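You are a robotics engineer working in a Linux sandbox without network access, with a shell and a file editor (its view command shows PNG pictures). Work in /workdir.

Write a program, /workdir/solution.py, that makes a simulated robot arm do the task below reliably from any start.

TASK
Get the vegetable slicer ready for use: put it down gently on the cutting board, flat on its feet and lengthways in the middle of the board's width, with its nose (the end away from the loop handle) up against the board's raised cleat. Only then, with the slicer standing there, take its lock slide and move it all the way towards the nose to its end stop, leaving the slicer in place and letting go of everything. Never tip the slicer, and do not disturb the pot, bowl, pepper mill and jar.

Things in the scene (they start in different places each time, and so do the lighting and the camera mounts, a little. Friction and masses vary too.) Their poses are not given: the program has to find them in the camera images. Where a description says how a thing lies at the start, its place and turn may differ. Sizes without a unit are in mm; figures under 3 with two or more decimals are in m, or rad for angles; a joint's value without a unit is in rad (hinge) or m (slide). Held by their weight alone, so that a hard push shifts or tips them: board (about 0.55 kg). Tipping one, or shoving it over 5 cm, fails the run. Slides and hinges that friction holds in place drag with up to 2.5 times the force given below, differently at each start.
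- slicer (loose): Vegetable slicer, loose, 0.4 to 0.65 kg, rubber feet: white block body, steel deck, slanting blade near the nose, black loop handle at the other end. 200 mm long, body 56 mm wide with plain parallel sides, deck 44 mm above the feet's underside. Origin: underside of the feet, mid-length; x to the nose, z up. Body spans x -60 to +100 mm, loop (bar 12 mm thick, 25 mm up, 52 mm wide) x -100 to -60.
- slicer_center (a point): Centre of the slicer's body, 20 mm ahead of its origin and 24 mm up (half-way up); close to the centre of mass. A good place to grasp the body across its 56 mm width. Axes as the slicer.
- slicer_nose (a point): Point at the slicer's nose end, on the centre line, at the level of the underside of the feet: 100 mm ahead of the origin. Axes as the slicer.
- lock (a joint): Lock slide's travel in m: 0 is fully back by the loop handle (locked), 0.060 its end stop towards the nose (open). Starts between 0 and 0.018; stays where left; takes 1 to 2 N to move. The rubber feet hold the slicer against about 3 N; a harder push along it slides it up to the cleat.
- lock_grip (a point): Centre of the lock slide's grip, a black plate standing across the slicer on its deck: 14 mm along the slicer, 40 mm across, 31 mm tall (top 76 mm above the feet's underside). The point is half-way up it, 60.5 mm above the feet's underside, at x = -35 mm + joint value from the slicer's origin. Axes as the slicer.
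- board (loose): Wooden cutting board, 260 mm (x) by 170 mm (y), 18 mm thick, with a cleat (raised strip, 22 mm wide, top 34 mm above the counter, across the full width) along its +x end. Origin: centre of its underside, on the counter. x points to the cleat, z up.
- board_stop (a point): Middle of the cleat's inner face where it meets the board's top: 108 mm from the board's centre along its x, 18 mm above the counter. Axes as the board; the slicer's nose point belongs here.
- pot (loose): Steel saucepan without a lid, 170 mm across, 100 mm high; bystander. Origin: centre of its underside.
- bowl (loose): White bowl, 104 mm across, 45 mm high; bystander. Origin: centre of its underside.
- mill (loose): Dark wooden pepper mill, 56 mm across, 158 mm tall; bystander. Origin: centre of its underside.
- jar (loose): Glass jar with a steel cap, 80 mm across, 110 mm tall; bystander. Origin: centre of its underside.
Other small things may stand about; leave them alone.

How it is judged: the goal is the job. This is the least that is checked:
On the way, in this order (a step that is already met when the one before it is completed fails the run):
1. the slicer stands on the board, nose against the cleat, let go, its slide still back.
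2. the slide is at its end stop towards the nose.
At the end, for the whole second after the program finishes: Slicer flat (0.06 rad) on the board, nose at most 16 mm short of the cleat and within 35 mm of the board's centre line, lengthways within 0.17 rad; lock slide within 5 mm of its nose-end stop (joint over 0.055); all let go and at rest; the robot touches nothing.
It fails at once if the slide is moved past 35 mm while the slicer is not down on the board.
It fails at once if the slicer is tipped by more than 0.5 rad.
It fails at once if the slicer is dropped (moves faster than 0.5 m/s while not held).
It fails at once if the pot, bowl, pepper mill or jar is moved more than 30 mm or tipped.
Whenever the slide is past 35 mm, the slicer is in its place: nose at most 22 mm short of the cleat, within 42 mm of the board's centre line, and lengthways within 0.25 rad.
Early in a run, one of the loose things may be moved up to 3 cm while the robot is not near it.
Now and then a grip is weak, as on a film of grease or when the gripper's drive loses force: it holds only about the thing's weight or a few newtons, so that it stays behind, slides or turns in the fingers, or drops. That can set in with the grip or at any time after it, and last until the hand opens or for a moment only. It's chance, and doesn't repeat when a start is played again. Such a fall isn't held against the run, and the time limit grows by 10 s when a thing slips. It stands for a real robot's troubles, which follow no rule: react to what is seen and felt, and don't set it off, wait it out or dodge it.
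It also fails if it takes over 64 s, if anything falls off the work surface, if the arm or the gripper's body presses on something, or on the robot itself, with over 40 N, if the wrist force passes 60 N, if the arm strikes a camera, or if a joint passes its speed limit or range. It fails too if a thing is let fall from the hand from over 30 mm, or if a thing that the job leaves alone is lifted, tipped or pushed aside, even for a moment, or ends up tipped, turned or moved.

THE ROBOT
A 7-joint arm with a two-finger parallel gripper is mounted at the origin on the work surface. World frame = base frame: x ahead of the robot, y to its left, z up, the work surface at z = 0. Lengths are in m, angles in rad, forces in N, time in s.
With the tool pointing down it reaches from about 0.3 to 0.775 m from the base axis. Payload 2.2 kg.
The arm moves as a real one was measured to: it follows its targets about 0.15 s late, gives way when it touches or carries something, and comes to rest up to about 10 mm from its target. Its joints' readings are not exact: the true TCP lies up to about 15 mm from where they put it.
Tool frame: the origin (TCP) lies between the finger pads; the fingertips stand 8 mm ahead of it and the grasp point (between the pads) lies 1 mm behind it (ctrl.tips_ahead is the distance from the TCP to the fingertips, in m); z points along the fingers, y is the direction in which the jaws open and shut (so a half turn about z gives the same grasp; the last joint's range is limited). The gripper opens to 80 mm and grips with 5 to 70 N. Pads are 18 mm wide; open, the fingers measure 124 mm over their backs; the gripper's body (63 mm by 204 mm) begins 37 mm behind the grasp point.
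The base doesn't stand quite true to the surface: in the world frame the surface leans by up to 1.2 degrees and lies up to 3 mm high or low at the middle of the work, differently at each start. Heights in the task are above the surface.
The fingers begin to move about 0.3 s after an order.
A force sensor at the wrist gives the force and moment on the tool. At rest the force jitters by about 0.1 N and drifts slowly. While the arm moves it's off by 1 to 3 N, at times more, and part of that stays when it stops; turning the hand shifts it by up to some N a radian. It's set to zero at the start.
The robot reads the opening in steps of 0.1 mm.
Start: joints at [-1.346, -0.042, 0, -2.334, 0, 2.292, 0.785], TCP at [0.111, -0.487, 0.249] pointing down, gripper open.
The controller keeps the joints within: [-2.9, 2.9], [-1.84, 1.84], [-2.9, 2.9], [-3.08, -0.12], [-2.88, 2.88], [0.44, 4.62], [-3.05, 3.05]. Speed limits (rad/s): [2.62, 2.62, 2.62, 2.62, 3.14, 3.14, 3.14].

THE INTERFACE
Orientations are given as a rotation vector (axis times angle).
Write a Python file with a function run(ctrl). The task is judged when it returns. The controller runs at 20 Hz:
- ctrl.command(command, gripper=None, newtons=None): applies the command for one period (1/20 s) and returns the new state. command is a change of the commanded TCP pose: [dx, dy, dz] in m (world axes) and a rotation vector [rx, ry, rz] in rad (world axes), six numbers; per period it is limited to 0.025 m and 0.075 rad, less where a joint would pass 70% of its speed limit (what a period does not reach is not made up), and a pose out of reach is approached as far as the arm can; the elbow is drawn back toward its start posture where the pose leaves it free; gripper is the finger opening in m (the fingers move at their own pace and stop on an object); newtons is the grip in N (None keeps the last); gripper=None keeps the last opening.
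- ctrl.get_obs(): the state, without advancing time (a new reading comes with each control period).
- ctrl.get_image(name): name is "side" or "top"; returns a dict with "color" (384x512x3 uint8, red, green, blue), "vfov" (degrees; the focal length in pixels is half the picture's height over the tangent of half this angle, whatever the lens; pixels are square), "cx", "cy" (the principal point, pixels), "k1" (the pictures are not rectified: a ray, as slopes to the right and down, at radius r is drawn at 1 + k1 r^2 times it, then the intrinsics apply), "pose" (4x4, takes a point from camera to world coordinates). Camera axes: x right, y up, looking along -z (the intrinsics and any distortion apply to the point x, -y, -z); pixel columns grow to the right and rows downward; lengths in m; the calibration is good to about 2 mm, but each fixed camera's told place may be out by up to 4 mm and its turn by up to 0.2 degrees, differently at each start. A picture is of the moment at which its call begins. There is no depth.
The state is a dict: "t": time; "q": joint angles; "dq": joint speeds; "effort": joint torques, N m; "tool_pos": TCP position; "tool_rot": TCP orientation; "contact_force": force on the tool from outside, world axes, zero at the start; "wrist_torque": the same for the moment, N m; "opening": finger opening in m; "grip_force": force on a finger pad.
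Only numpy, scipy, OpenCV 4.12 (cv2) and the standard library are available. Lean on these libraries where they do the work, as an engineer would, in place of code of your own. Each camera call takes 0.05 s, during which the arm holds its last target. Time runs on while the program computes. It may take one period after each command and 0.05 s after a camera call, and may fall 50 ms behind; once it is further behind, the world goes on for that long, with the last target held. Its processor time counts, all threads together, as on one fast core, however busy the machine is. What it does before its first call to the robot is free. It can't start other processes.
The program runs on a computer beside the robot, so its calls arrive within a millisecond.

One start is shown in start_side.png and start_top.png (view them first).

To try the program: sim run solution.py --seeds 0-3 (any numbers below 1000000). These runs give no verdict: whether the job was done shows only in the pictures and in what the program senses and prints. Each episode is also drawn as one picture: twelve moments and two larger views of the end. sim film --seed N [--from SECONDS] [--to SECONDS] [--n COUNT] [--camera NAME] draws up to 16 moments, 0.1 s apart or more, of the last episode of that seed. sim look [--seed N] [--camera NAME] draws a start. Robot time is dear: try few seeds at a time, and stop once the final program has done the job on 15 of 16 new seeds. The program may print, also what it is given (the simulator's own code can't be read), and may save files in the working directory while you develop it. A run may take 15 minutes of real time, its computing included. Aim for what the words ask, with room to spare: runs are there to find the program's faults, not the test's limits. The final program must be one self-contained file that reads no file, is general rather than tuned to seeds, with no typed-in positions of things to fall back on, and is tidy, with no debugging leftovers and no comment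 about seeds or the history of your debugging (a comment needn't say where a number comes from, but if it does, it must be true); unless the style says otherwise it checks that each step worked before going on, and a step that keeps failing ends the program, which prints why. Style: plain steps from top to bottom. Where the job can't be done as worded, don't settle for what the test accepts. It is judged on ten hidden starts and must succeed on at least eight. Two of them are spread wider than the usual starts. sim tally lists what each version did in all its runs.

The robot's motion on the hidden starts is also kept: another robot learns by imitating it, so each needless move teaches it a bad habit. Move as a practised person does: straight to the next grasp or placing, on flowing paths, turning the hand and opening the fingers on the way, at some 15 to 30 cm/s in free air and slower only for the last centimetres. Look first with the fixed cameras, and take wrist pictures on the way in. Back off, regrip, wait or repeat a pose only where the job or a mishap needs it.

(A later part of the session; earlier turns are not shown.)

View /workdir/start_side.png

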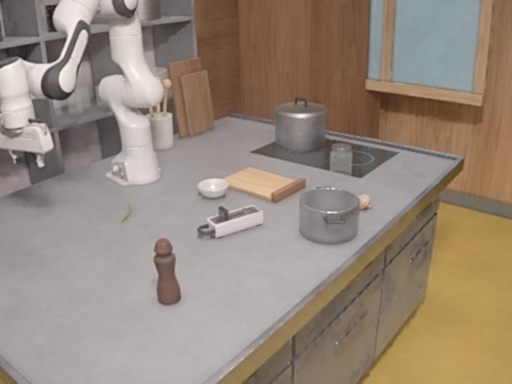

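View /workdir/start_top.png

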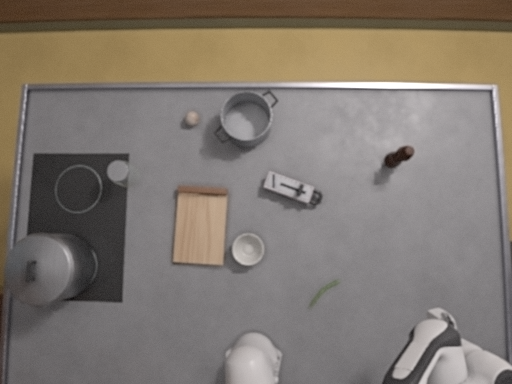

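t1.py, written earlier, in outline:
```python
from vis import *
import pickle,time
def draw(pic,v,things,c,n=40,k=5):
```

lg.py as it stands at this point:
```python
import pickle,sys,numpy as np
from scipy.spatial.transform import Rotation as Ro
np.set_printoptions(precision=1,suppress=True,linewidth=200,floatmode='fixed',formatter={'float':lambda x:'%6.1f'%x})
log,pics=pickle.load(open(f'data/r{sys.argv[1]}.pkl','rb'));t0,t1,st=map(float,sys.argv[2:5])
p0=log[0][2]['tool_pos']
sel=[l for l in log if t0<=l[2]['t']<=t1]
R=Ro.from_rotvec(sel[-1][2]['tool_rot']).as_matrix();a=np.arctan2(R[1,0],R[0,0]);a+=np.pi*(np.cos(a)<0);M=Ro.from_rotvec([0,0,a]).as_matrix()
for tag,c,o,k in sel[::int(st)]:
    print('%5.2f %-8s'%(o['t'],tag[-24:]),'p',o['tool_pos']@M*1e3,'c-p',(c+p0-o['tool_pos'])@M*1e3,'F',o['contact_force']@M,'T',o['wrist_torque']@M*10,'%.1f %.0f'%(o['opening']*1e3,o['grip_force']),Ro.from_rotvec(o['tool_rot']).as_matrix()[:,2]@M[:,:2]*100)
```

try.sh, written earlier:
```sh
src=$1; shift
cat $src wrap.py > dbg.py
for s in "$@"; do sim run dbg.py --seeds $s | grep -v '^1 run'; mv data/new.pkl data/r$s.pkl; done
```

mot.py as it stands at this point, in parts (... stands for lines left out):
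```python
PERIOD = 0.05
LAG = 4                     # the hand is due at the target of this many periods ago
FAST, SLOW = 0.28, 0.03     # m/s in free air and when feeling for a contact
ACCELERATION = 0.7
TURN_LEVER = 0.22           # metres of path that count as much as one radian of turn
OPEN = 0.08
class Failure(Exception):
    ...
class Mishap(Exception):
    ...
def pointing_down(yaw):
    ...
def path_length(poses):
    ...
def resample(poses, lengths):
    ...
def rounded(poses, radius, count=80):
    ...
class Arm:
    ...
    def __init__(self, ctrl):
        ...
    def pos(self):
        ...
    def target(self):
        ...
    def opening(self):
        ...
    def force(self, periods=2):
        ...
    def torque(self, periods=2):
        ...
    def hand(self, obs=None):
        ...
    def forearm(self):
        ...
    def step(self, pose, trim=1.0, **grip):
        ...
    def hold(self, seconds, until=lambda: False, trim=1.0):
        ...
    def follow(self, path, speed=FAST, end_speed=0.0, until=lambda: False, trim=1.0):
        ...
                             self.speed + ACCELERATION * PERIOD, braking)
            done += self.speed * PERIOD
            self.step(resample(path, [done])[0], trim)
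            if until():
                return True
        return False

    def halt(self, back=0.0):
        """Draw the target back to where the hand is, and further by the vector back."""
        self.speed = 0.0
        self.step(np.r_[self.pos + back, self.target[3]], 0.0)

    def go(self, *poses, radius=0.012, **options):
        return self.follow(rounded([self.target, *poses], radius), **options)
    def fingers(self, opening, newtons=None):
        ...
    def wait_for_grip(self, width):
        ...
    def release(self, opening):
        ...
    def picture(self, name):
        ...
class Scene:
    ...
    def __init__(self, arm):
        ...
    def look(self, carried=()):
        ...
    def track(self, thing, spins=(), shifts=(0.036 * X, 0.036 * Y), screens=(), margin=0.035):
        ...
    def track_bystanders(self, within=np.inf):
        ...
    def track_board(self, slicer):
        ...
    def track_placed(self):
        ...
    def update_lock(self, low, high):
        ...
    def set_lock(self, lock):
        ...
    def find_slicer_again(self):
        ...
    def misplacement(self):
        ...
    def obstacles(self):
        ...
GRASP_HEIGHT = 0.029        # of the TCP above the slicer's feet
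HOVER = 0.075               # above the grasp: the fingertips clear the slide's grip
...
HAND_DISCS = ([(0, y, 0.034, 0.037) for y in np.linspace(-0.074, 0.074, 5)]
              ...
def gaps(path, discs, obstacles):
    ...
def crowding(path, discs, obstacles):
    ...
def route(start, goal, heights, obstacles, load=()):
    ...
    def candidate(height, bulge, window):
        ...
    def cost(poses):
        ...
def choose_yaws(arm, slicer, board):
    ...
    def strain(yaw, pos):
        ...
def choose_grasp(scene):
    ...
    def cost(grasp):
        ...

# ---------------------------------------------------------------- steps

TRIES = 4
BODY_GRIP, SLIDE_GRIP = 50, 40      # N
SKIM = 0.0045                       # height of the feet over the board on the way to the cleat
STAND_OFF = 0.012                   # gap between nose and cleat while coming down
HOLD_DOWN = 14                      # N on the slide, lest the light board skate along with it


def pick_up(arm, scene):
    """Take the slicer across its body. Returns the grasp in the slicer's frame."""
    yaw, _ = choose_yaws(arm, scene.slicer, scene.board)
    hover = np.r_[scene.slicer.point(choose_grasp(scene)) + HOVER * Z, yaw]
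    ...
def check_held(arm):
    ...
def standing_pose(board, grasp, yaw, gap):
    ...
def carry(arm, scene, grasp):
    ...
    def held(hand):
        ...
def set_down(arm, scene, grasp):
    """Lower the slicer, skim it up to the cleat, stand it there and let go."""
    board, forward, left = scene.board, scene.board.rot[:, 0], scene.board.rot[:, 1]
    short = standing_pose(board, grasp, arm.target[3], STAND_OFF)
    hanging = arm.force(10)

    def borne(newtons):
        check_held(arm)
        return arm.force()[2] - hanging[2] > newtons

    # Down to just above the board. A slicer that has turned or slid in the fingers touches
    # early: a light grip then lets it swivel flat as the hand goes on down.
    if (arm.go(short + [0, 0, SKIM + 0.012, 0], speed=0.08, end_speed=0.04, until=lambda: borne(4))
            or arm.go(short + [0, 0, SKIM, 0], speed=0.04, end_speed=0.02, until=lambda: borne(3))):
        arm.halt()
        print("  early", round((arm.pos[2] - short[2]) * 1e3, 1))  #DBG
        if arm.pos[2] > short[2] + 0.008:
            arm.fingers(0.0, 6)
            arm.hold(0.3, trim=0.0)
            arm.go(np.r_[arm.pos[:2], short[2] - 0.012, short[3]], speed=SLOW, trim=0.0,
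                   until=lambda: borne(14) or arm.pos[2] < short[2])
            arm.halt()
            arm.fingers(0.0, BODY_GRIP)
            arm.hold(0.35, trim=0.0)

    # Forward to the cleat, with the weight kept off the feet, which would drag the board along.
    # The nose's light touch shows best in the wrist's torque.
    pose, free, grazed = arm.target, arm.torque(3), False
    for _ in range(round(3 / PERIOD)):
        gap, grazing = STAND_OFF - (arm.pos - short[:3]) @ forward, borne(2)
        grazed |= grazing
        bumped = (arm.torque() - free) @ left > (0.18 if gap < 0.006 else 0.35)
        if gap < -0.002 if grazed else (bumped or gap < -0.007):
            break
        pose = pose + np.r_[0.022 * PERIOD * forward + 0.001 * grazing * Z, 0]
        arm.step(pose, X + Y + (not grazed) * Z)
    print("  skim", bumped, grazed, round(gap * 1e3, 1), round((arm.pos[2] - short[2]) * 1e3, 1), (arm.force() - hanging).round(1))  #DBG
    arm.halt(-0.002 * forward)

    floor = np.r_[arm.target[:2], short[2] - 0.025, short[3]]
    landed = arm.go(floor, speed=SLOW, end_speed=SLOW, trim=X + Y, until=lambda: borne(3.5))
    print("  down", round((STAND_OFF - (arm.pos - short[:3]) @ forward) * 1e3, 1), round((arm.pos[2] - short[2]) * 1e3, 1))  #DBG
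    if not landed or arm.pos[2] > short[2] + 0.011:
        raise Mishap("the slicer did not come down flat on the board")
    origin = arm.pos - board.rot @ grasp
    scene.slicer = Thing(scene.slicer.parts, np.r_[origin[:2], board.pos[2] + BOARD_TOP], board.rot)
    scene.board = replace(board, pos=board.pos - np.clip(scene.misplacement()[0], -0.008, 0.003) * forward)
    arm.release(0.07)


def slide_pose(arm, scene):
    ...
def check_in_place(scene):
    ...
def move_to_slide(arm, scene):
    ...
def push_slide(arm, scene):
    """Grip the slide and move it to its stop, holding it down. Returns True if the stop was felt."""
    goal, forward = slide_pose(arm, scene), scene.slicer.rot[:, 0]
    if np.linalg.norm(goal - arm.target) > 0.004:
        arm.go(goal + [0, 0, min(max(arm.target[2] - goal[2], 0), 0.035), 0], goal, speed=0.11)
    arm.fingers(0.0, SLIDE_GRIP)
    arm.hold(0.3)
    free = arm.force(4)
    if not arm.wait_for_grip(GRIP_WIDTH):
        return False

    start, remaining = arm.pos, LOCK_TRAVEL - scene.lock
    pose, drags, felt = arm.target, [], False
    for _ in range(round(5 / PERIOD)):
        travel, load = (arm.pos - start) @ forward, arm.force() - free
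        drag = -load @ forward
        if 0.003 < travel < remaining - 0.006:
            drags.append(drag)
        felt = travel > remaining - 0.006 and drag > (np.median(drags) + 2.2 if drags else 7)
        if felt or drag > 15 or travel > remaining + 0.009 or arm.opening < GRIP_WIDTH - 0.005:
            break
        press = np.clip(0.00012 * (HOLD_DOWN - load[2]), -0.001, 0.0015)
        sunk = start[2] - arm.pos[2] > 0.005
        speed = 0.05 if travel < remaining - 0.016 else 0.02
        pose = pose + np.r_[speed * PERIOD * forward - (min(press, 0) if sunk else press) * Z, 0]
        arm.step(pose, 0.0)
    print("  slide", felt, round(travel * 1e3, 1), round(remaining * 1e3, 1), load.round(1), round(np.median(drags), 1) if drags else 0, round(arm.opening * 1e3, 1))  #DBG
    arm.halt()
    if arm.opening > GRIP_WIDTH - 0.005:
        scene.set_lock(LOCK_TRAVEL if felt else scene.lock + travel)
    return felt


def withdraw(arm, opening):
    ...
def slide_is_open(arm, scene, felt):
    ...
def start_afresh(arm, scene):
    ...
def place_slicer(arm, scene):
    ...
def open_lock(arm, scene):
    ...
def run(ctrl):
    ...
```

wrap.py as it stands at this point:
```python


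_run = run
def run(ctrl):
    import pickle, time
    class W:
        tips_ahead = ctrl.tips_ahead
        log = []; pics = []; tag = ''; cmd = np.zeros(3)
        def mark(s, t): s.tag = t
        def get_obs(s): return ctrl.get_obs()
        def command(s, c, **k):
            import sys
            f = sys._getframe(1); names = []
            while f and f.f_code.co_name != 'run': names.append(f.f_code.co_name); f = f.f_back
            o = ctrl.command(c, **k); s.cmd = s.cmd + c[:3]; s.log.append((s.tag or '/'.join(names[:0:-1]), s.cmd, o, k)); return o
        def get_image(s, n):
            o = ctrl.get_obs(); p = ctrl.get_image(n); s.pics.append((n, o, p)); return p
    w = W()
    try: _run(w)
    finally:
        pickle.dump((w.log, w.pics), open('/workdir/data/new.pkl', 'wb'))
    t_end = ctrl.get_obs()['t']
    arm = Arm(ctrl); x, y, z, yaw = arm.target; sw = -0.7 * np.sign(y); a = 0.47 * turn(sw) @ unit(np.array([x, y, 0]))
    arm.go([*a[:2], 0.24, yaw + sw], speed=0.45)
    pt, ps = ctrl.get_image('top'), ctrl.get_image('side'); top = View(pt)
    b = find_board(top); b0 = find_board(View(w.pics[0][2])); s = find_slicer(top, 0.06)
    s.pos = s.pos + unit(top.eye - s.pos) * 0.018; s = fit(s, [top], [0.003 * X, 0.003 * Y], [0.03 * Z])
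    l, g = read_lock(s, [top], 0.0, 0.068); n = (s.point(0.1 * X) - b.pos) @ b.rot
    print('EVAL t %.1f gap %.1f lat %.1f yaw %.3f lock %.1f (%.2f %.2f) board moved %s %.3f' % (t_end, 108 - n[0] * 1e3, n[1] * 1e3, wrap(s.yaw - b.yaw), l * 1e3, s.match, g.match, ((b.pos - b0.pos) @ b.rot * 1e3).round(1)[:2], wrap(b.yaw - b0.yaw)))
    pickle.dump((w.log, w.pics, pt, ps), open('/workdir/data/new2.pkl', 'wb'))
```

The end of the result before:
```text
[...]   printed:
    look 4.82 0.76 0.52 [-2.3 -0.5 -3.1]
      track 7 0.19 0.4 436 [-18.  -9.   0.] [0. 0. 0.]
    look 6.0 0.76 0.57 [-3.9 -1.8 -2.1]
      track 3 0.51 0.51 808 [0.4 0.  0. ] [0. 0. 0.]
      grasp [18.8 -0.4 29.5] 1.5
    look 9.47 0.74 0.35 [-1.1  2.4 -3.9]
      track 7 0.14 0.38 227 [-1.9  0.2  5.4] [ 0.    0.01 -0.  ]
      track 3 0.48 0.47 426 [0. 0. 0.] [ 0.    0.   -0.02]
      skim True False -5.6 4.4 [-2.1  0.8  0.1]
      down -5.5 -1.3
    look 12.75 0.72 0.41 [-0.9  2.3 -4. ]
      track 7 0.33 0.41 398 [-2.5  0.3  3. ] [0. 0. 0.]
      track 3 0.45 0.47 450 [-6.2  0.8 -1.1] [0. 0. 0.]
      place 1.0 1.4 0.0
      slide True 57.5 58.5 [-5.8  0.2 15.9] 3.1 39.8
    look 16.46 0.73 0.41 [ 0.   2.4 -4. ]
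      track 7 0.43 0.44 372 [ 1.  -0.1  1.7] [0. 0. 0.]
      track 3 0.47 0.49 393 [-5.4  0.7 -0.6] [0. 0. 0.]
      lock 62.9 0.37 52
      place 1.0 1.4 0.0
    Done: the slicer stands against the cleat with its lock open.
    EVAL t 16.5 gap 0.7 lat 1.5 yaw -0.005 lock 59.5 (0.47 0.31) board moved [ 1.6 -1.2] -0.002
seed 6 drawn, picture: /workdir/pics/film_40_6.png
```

```bash
cd /workdir; cat > ev.py <<'E'
from t1 import *
import sys
A=[]
for s in sys.argv[1:]:
  log,pics,pt,ps=pickle.load(open(f'data/e{s}.pkl','rb'));c=find_board(View(pt)).point([.02,0,.03])
  for p in(pt,ps):
    u=View(p).project(c).round()
    im=cv2.resize(cv2.getRectSubPix(p['color'],(97,97),tuple(u)),None,fx=5,fy=5,interpolation=cv2.INTER_CUBIC)
    cv2.putText(im,s,(5,20),0,.7,(255,255,0),2);A.append(im)
sheet(A,4,'a')
E
python3 ev.py 19 1 5 2 6 22; python3 lg.py 1 9 10.7 1 | cut -c1-5,20-200;python3 lg.py 1 12.3 14.7 2 | cut -c1-5,20-200
```

View /workdir/pics/a.png

```text
 9.02set_down p [ 421.4  272.0   59.0] c-p [   8.5    6.7    0.8] F [   0.1    0.5   -6.1] T [   0.5   -0.6    0.1] 55.7 50 [   0.1    0.3]
 9.07set_down p [ 421.9  272.1   57.8] c-p [   9.0    6.6    1.9] F [   0.0    0.8   -5.9] T [   0.4   -0.3    0.2] 55.7 50 [   0.1    0.3]
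 9.12set_down p [ 422.6  272.2   56.9] c-p [   9.4    6.5    2.5] F [  -0.2    0.6   -5.6] T [   0.4   -0.2    0.1] 55.7 50 [   0.1    0.3]
 9.17set_down p [ 423.4  272.4   56.4] c-p [   9.5    6.3    2.8] F [  -0.2    0.6   -5.8] T [   0.5   -0.0    0.1] 55.7 50 [   0.1    0.2]
 9.22set_down p [ 424.5  272.6   56.3] c-p [   9.3    6.0    2.8] F [   0.2    0.8   -5.2] T [   0.5   -0.2    0.2] 55.7 50 [   0.2    0.2]
 9.27set_down p [ 425.7  272.7   56.4] c-p [   9.0    5.8    2.6] F [   0.1    1.1   -5.6] T [   0.5   -0.3    0.1] 55.7 50 [   0.4    0.3]
 9.32set_down p [ 426.9  272.8   56.5] c-p [   8.7    5.6    2.4] F [   0.1    1.0   -5.8] T [   0.6   -0.3    0.2] 55.7 50 [   0.5    0.3]
 9.37set_down p [ 428.0  272.8   56.6] c-p [   8.5    5.5    2.2] F [   0.1    0.5   -5.3] T [   0.4   -0.4    0.2] 55.7 50 [   0.6    0.3]
 9.42set_down p [ 429.1  272.8   56.6] c-p [   8.4    5.3    2.1] F [  -0.1    1.1   -5.7] T [   0.5   -0.3    0.2] 55.7 50 [   0.7    0.4]
 9.47set_down p [ 430.1  272.8   56.5] c-p [   8.3    5.2    2.0] F [  -0.1    1.0   -5.6] T [   0.3   -0.2    0.2] 55.7 50 [   0.8    0.4]
 9.52set_down p [ 431.0  272.8   56.4] c-p [   8.3    5.1    2.0] F [  -0.1    0.7   -5.4] T [   0.4   -0.3    0.1] 55.7 50 [   0.8    0.4]
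 9.57set_down p [ 431.9  272.8   56.2] c-p [   8.4    5.0    2.1] F [   0.1    1.0   -5.2] T [   0.3   -0.1    0.1] 55.7 50 [   0.9    0.4]
 9.62set_down p [ 432.9  272.8   56.0] c-p [   8.4    4.8    2.2] F [  -0.3    0.8   -5.2] T [   0.4   -0.1    0.2] 55.7 50 [   1.0    0.4]
 9.67set_down p [ 433.9  272.9   55.8] c-p [   8.4    4.6    2.4] F [   0.3    0.6   -5.4] T [   0.3   -0.1    0.1] 55.7 50 [   1.0    0.4]
 9.72set_down p [ 434.9  273.0   55.6] c-p [   8.4    4.3    2.5] F [   0.2    0.7   -5.3] T [   0.4   -0.2    0.2] 55.7 50 [   1.1    0.5]
 9.77set_down p [ 436.0  273.1   55.5] c-p [   8.3    4.1    2.7] F [   0.1    0.8   -4.9] T [   0.5    0.0    0.1] 55.7 50 [   1.2    0.5]
 9.82set_down p [ 437.0  273.2   55.3] c-p [   8.4    3.8    3.0] F [  -0.9    0.5   -4.7] T [  -0.2    2.8    0.2] 55.7 50 [   1.3    0.5]
 9.87t_down/halt p [ 437.7  273.2   55.0] c-p [   2.7    5.0    2.8] F [  -1.0    0.5   -5.1] T [   0.0    2.6    0.3] 55.7 50 [   1.3    0.5]
 9.92n/go/follow p [ 438.4  273.3   54.8] c-p [   2.0    4.8    1.5] F [  -0.5    0.5   -5.3] T [   0.1    0.8    0.2] 55.7 50 [   1.3    0.5]
 9.97n/go/follow p [ 438.3  273.3   54.4] c-p [   2.1    4.5    0.4] F [  -0.2    0.5   -5.8] T [   0.1   -0.2    0.2] 55.7 50 [   1.3    0.5]
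10.02n/go/follow p [ 437.9  273.4   53.8] c-p [   2.8    4.2   -0.6] F [  -0.1    1.0   -5.6] T [   0.3    0.0    0.1] 55.7 50 [   1.2    0.4]
10.07n/go/follow p [ 437.3  273.5   52.9] c-p [   3.0    4.1   -1.2] F [   0.4    1.0   -5.3] T [   0.5    0.0    0.0] 55.7 50 [   1.0    0.3]
10.12n/go/follow p [ 436.6  273.4   51.8] c-p [   3.3    4.2   -1.5] F [   0.3    0.6   -4.8] T [   0.6   -0.2    0.1] 55.7 50 [   0.8    0.2]
10.17n/go/follow p [ 436.1  273.1   50.4] c-p [   3.6    4.4   -1.7] F [  -0.1    1.0   -4.5] T [   0.5   -0.2    0.1] 55.7 50 [   0.6    0.1]
10.22n/go/follow p [ 435.5  272.8   48.9] c-p [   4.0    4.7   -1.6] F [   0.0    0.6   -3.2] T [   1.3   -0.9    0.4] 55.7 50 [   0.4    0.0]
10.27n/go/follow p [ 435.8  273.0   48.8] c-p [   3.6    4.5   -3.0] F [  -1.2   -0.2   -2.2] T [  -2.7    2.5   -0.6] 55.7 50 [   0.4    0.1]
10.32n/go/follow p [ 435.9  273.1   48.7] c-p [   3.4    4.5   -4.5] F [  -1.2   -0.4    1.4] T [  -3.3    1.5   -0.4] 55.7 50 [   0.4    0.1]
10.37ase/fingers p [ 435.8  273.1   48.7] c-p [   3.5    4.5   -4.4] F [  -1.8   -0.5    2.3] T [  -3.9    2.2   -0.4] 55.7 50 [   0.3    0.1]
10.42elease/hold p [ 435.8  273.1   48.7] c-p [   3.5    4.5   -4.4] F [  -1.9   -0.6    3.0] T [  -4.6    2.8   -0.4] 55.7 50 [   0.3    0.1]
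10.47elease/hold p [ 435.8  273.1   48.7] c-p [   3.5    4.5   -4.4] F [  -2.0   -0.9    3.3] T [  -4.8    2.8   -0.6] 55.7 50 [   0.3    0.1]
10.52elease/hold p [ 435.8  273.1   48.7] c-p [   3.4    4.5   -4.5] F [  -2.0   -1.1    3.6] T [  -5.4    2.9   -0.6] 55.7 50 [   0.3    0.1]
10.57elease/hold p [ 435.9  273.1   48.7] c-p [   3.4    4.5   -4.4] F [  -2.2   -1.0    3.6] T [  -5.4    3.2   -0.4] 55.7 50 [   0.3    0.1]
10.62elease/hold p [ 435.8  273.1   48.7] c-p [   3.5    4.5   -4.4] F [  -2.2   -1.0    4.0] T [  -5.7    3.3   -0.5] 55.7 50 [   0.3    0.1]
10.67elease/hold p [ 435.8  273.2   48.6] c-p [   3.5    4.4   -4.3] F [   0.2    0.8    0.4] T [   0.7   -0.5    0.1] 57.9 0 [   0.3    0.2]
12.32r_grip/hold p [ 377.0  280.3   82.1] c-p [  -3.4   -0.5    5.5] F [   1.8    0.4   -3.2] T [  -2.2   -2.9    0.1] 39.8 40 [  -0.5   -0.3]
12.43h_slide p [ 376.8  280.1   82.0] c-p [   1.8   -0.2    2.5] F [   0.5    2.0   -1.1] T [   3.5   -1.2    0.3] 39.8 40 [  -0.5   -0.3]
12.53h_slide p [ 376.9  280.0   82.0] c-p [   6.7    0.0   -0.5] F [  -1.2    2.8    0.0] T [   5.0    2.7    0.6] 39.8 40 [  -0.5   -0.2]
12.62h_slide p [ 377.7  279.2   82.1] c-p [  11.0    0.9   -3.5] F [  -1.6    2.6   -1.3] T [   4.3    3.4    1.1] 39.8 40 [  -0.5   -0.3]
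12.72h_slide p [ 380.2  277.8   81.9] c-p [  13.5    2.4   -6.4] F [  -2.9    0.9    2.0] T [   1.3    5.9    0.8] 39.8 40 [  -0.3   -0.3]
12.82h_slide p [ 384.5  277.3   81.8] c-p [  14.1    3.0   -9.1] F [  -2.6    1.0    4.8] T [  -0.7    6.5    0.9] 39.8 40 [  -0.0   -0.3]
12.93h_slide p [ 390.0  277.3   81.7] c-p [  13.7    3.1  -11.2] F [  -1.5   -0.2    8.7] T [  -4.5    7.3    1.9] 39.8 40 [   0.4   -0.1]
13.03h_slide p [ 395.8  277.2   81.6] c-p [  12.9    3.3  -12.6] F [  -3.0   -0.9   10.5] T [  -6.5    7.9    2.1] 39.8 40 [   0.8   -0.0]
13.12h_slide p [ 401.4  277.1   81.5] c-p [  12.2    3.5  -13.4] F [  -2.1   -0.6   12.2] T [  -7.9    8.4    2.1] 39.8 40 [   1.2    0.1]
13.22h_slide p [ 406.8  276.9   81.5] c-p [  11.9    3.8  -13.8] F [  -1.6   -1.6   12.6] T [  -8.3    8.9    2.0] 39.8 40 [   1.5    0.1]
13.32h_slide p [ 411.9  276.9   81.5] c-p [  11.8    3.9  -14.2] F [  -2.1   -1.1   12.2] T [  -8.7    9.0    2.0] 39.8 40 [   1.6    0.1]
13.43h_slide p [ 416.9  276.8   81.4] c-p [  11.7    4.1  -14.6] F [  -2.2   -2.2   12.4] T [  -8.9    9.0    1.9] 39.8 40 [   1.6    0.1]
13.53h_slide p [ 422.0  276.7   81.4] c-p [  10.1    4.3  -14.9] F [  -2.4   -2.0   12.4] T [  -9.1    9.2    1.9] 39.8 40 [   1.7    0.0]
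13.62h_slide p [ 426.8  276.6   81.3] c-p [   7.4    4.4  -15.1] F [  -1.8   -2.3   14.1] T [  -9.8    8.8    2.0] 39.8 40 [   1.7   -0.0]
13.72h_slide p [ 430.1  276.5   81.3] c-p [   6.1    4.5  -15.1] F [  -2.0   -2.6   14.1] T [ -10.3    8.7    2.0] 39.8 40 [   1.7   -0.1]
13.82h_slide p [ 432.1  276.5   81.3] c-p [   6.1    4.6  -15.0] F [  -1.7   -2.7   13.6] T [ -10.6    8.9    2.0] 39.8 40 [   1.6   -0.1]
13.93h_slide p [ 433.7  276.5   81.3] c-p [   6.4    4.6  -15.0] F [  -2.4   -2.5   14.1] T [ -10.6    8.9    1.9] 39.8 40 [   1.6   -0.2]
14.03h_slide p [ 435.5  276.4   81.2] c-p [   6.6    4.7  -15.0] F [  -2.3   -2.9   13.8] T [ -10.4    8.9    1.9] 39.8 40 [   1.6   -0.2]
14.12h_slide p [ 437.5  276.4   81.2] c-p [   6.6    4.8  -15.0] F [  -2.1   -2.6   14.1] T [ -10.4    8.8    1.9] 39.8 40 [   1.6   -0.2]
14.22h_slide p [ 439.6  276.3   81.2] c-p [   6.6    4.9  -15.0] F [  -2.4   -2.8   14.8] T [ -10.5    8.8    1.9] 39.8 40 [   1.6   -0.3]
14.32h_slide p [ 441.6  276.3   81.2] c-p [   6.6    4.9  -14.8] F [  -2.6   -2.6   14.2] T [ -10.4    8.8    1.9] 39.8 40 [   1.6   -0.3]
14.43h_slide p [ 443.5  276.3   81.2] c-p [   6.7    5.0  -14.8] F [  -4.2   -1.3   15.8] T [  -6.8   13.3    1.7] 39.8 40 [   1.6   -0.3]
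14.53_slide/halt p [ 444.3  276.8   81.2] c-p [  -1.2   -0.4    3.9] F [  -4.5   -1.9   14.4] T [  -8.8   12.6    1.2] 39.8 40 [   1.4   -0.4]
14.62elease/hold p [ 444.7  276.9   81.5] c-p [  -1.6   -0.5    3.6] F [   0.6    0.6    1.2] T [  -1.4    1.7    1.4] 39.8 40 [   1.3   -0.4]
```

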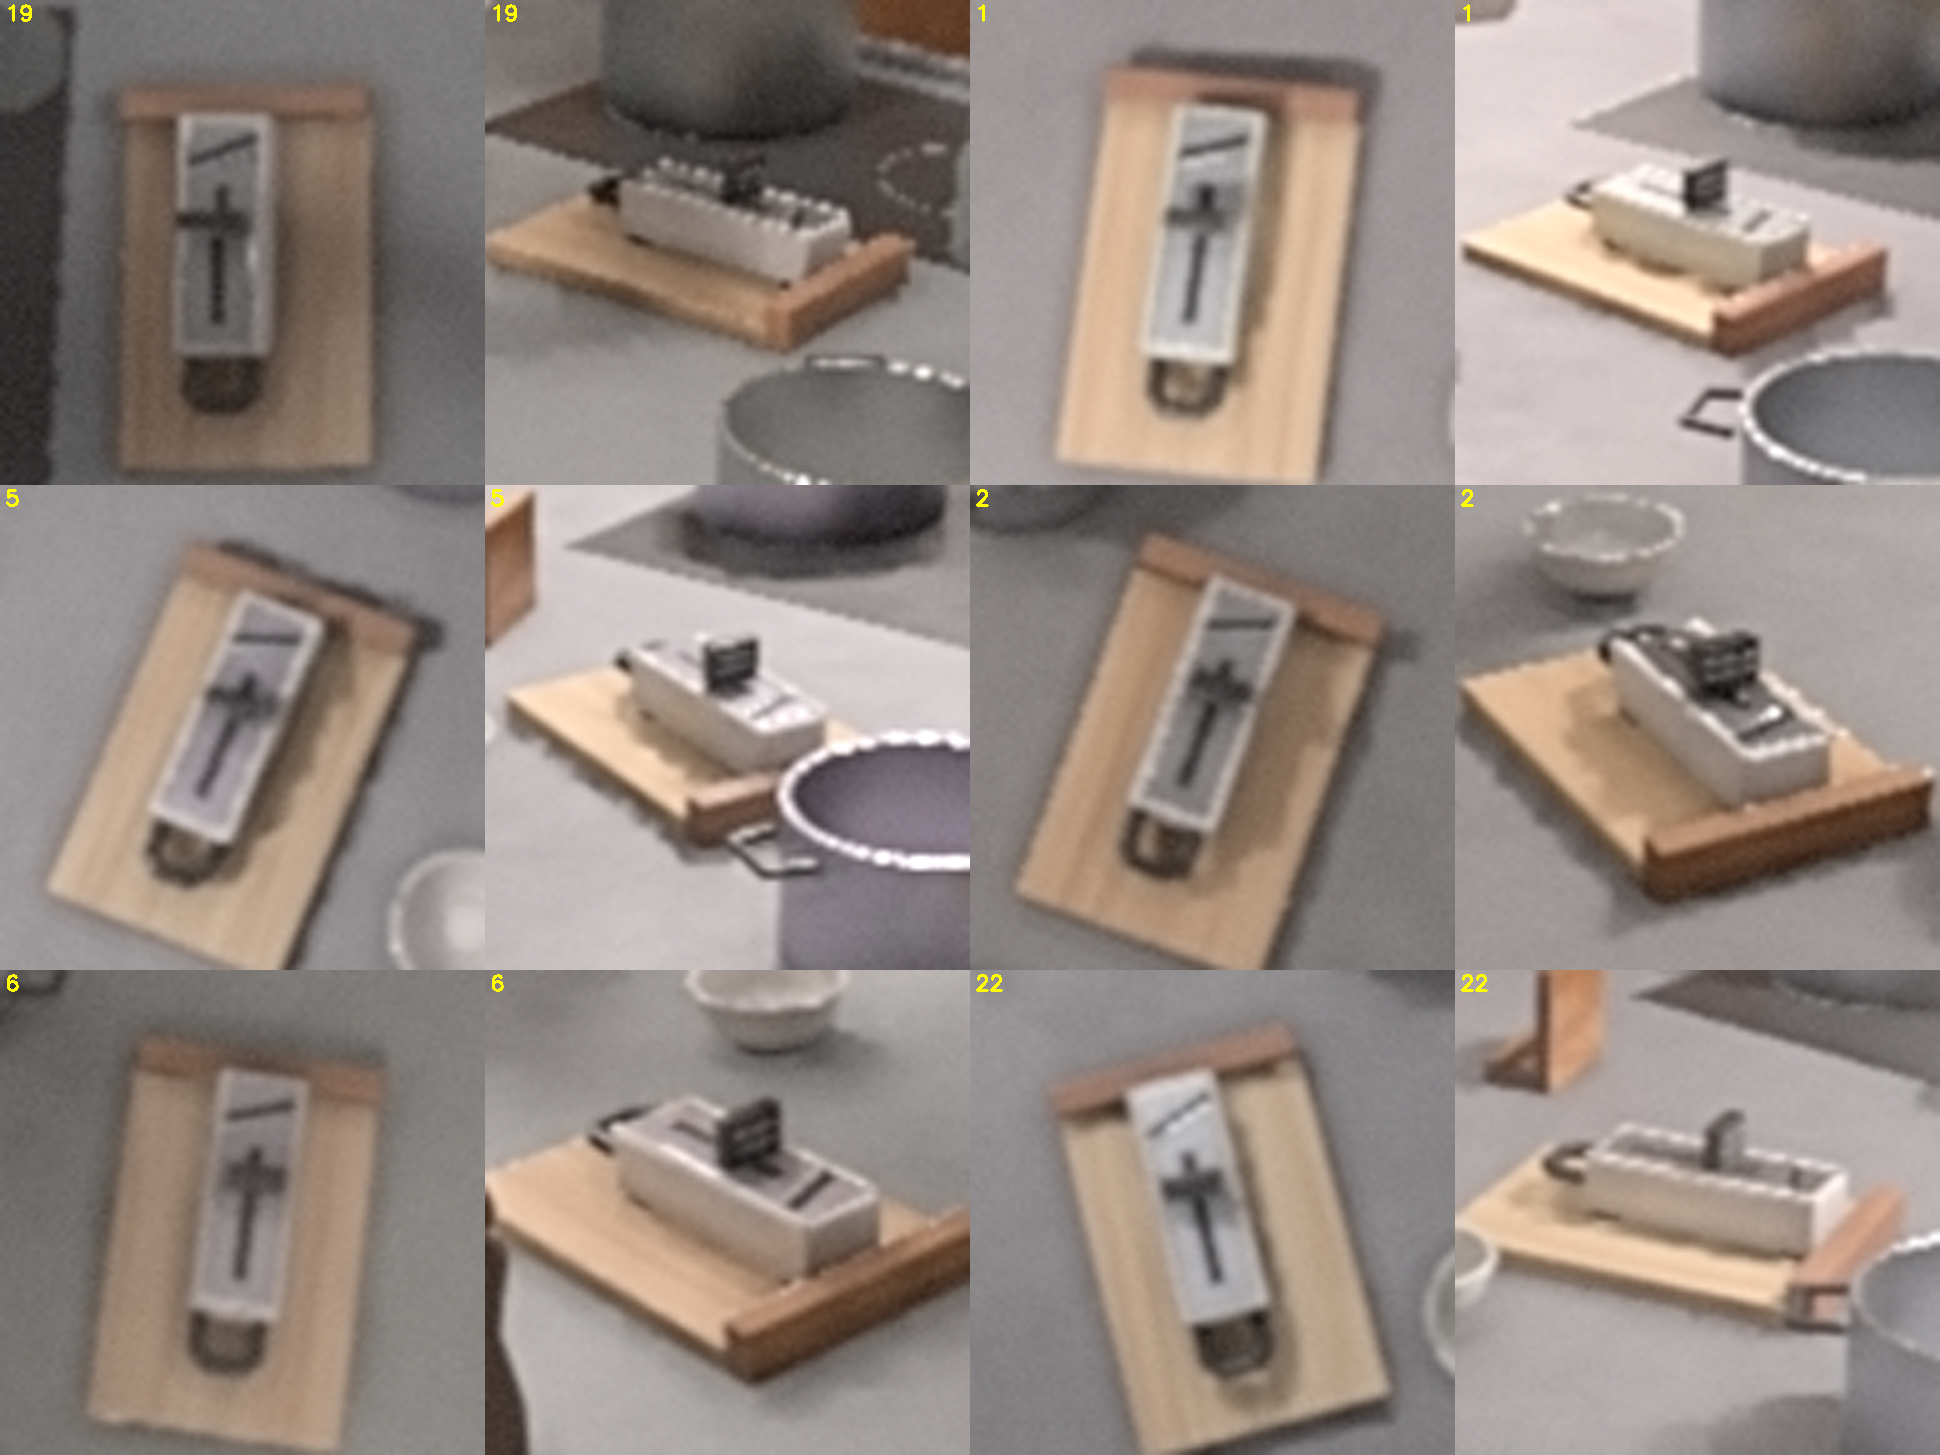

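```bash
cd /workdir; python3 - <<'E'
m=open('mot.py').read()
m=m.replace('''    def halt(self, back=0.0):
        """Draw the target back to where the hand is, and further by the vector back."""''','''    def halt(self):
        """Draw the target back to where the hand is."""''').replace("self.pos + back,","self.pos,").replace("arm.halt(-0.002 * forward)","arm.halt()")
m=m.replace("if gap < -0.002 if grazed else (bumped or gap < -0.007):","if (bumped and not grazed) or gap < (-0.004 if grazed else -0.009):")
a=m.index("    start, remaining =");b=m.index('    print("  slide"')
m=m[:a]+'''    start, remaining = arm.pos, LOCK_TRAVEL - scene.lock
    pose, drags = arm.target, []
    for _ in range(round(5 / PERIOD)):
        travel, load = (arm.pos - start) @ forward, arm.force() - free
        drag, near_stop = -load @ forward, travel > remaining - 0.007
        if travel > 0.003 and not near_stop:
            drags.append(drag)
        slipped = arm.opening < GRIP_WIDTH - 0.005 or start[2] - arm.pos[2] > 0.006
        felt = near_stop and not slipped and drag > (np.median(drags) + 2.2 if drags else 6)
        if felt or slipped or drag > 15 or travel > remaining + 0.009:
            break
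        press = np.clip(0.00017 * (HOLD_DOWN - load[2]), -0.001, 0.003)
        speed = 0.0 if load[2] < HOLD_DOWN / 3 else 0.055 if travel < remaining - 0.016 else 0.022
        pose = pose + np.r_[speed * PERIOD * forward - press * Z, 0]
        arm.step(pose, 0.0)
'''+m[b:]
m=m.replace("    if arm.opening > GRIP_WIDTH - 0.005:\n        scene.set_lock","    if not slipped:\n        scene.set_lock").replace("HOLD_DOWN = 14 ","HOLD_DOWN = 18 ")
open('mot.py','w').write(m)
w=open('wrap.py').read()
w=w.replace("            o = ctrl.command(c, **k)","""            for F in s.faults:
                if F[0] in names: F[4] += 1
                if F[4] == F[1]: k = dict(k, gripper=ctrl.get_obs()['opening'] + F[3]); print('INJECT', ctrl.get_obs()['t']); F[4] += 1; F.append(F[2])
                elif len(F) > 5:
                    F[5] -= 1
                    if F[5] == 0: k = dict(k, gripper=0.0)
            o = ctrl.command(c, **k)""").replace("        log = [];","        faults = eval(open('/workdir/arg.txt').read())\n        log = [];")
open('wrap.py','w').write(w)
E
cat vis.py mot.py > v2.py
echo "[['carry',1,14,.002,0],['push_slide',24,12,.002,0]]" > arg.txt; bash try.sh v2.py 7 | grep -v 'track 2'
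echo "[['carry',24,8,.002,0]]" > arg.txt; bash try.sh v2.py 9 | grep -v 'track 2'
```

```text
seed 7: ran (30.72 s, 1.12 s of it while the program computed)
  peaks (forces smoothed over 0.04 s; joint_speed as a share of its limit): {'wrist_N': 30.22, 'joint_speed': 0.42}
  printed:
    look 4.62 0.75 0.46 [-2.6  0.8 -1.2]
      track 7 0.43 0.43 335 [-1.   1.2  0. ] [0. 0. 0.]
    look 5.79 0.75 0.44 [-3.1  1.4 -2.1]
      track 3 0.33 0.47 719 [23.   8.1  0. ] [0. 0. 0.]
      grasp [16.5  1.5 27.9] 12.0
    INJECT 6.1
    Trying again: the slicer slipped out of the fingers.
    look 10.2 0.74 0.53 [-3.5 -2.3 -2.8]
      lock 12.3 0.59 93
      track 3 0.47 0.48 514 [-0.5  0.   0. ] [0. 0. 0.]
    look 12.47 0.75 0.45 [-2.7  1.8 -2. ]
      track 7 0.42 0.41 333 [ 1.  -0.4  0. ] [0.   0.   0.01]
    look 13.57 0.74 0.48 [-3.3  1.9 -2.6]
      track 3 0.51 0.51 710 [0.  0.4 0. ] [0. 0. 0.]
      grasp [17.1 -0.  31.9] 12.3
    look 17.43 0.66 0.52 [-6.5 -3.  -3.7]
      track 7 0.31 0.36 274 [-3.4 -1.   0.9] [-0.  0. -0.]
      track 3 0.46 0.46 419 [ 0.  -1.3  0. ] [0. 0. 0.]
      skim True False -2.3 4.0 [-1.  -1.1  0.1]
      down -4.1 3.1
    look 20.4 0.71 0.53 [-6.4 -4.4 -3.3]
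      track 7 0.27 0.3 347 [0.5 0.1 2.6] [0. 0. 0.]
      track 3 0.44 0.45 402 [-1.  -0.3 -2.3] [0. 0. 0.]
      place 0.3 0.2 0.0
    INJECT 21.6
      slide False 16.9 47.7 [-1.5  0.5  2.9] 2.8 41.4
    look 23.35 0.72 0.51 [-6.1 -3.6 -3.7]
      track 7 0.1 0.14 357 [-6.3 -1.7 -2.6] [0. 0. 0.]
      track 3 0.48 0.49 406 [ 2.4  0.7 -1.1] [0. 0. 0.]
      lock 19.1 0.14 34
      place 0.3 0.2 0.0
    Trying again: the slide is not at its end stop.
      slide True 40.7 47.7 [-5.3 -3.2 18.4] 2.0 39.6
    look 27.35 0.7 0.5 [-6.  -3.9 -3.3]
      track 7 0.23 0.31 312 [-7.2 -2.   3. ] [0. 0. 0.]
      track 3 0.37 0.46 369 [ 9.7  2.6 -0.4] [0. 0. 0.]
      lock 62.4 0.29 34
      place 17.5 0.2 0.0
    Stopped: the slicer is out of place: 17 mm short of the cleat, 0 mm off the centre line, turned 0.00 rad.
    EVAL t 27.4 gap 18.5 lat 4.1 yaw -0.003 lock 56.6 (0.47 0.42) board moved [38.5  5.5] -0.012
seed 7 drawn, picture: /workdir/pics/film_41_7.png
seed 9: ran (24.85 s, 0.85 s of it while the program computed)
  peaks (forces smoothed over 0.04 s; joint_speed as a share of its limit): {'wrist_N': 21.53, 'joint_speed': 0.39}
  printed:
    look 3.31 0.78 0.39 [ 1.5  4.5 -1.8]
      track 7 0.08 0.32 399 [-14.   19.5   0. ] [ 0.    0.   -0.09]
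    look 4.46 0.78 0.33 [ 0.7  4.2 -1.9]
      track 3 0.5 0.5 724 [0. 0. 0.] [0. 0. 0.]
      grasp [20.2 -2.4 28.8] 7.9
    INJECT 5.8917
    Trying again: the slicer slipped out of the fingers.
    look 9.69 0.76 0.47 [ 2.6  4.7 -1.9]
      lock 1.8 0.44 75
      track 3 0.44 0.46 615 [-1.3  3.2  0. ] [0. 0. 0.]
    look 11.86 0.74 0.47 [-0.3  1.1 -2.2]
      track 7 0.29 0.3 427 [1.7 0.6 0. ] [0. 0. 0.]
    look 12.96 0.74 0.38 [-1.1  0.5 -1. ]
      track 3 0.38 0.4 404 [-2.7  2.5  0. ] [ 0.    0.   -0.02]
      grasp [21.3 -2.8 34.2] 1.8
    look 14.63 0.64 0.44 [-2.  -0.7 -3.7]
      track 7 0.18 0.34 309 [4.6 1.9 0.4] [ 0.04 -0.09  0.  ]
      track 3 0.46 0.49 457 [-2.5  2.   0. ] [ 0.    0.   -0.01]
      skim True True -4.9 10.7 [-0.4 -0.9  0.6]
      down -8.2 9.8
    look 17.8 0.71 0.43 [-1.9 -1.1 -2.5]
      track 7 0.16 0.19 407 [ 3.8  1.3 -0.8] [0. 0. 0.]
      track 3 0.38 0.46 439 [-7.6 -2.6  0.8] [0. 0. 0.]
      place -8.8 0.1 0.0
      slide True 53.1 58.2 [-5.2 -3.5 19.8] 3.7 39.8
    look 21.46 0.68 0.44 [-1.7  0.2 -3.9]
      track 7 0.18 0.2 316 [1.7 0.6 2.6] [0. 0. 0.]
      track 3 0.48 0.49 388 [2.8 1.  3. ] [0. 0. 0.]
      lock 63.1 0.28 34
      place -8.8 0.1 0.0
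    Done: the slicer stands against the cleat with its lock open.
    EVAL t 21.5 gap 222.6 lat -5.2 yaw -3.131 lock 59.5 (0.44 0.33) board moved [-4.4 -4.3] 3.132
seed 9 drawn, picture: /workdir/pics/film_42_9.png
```

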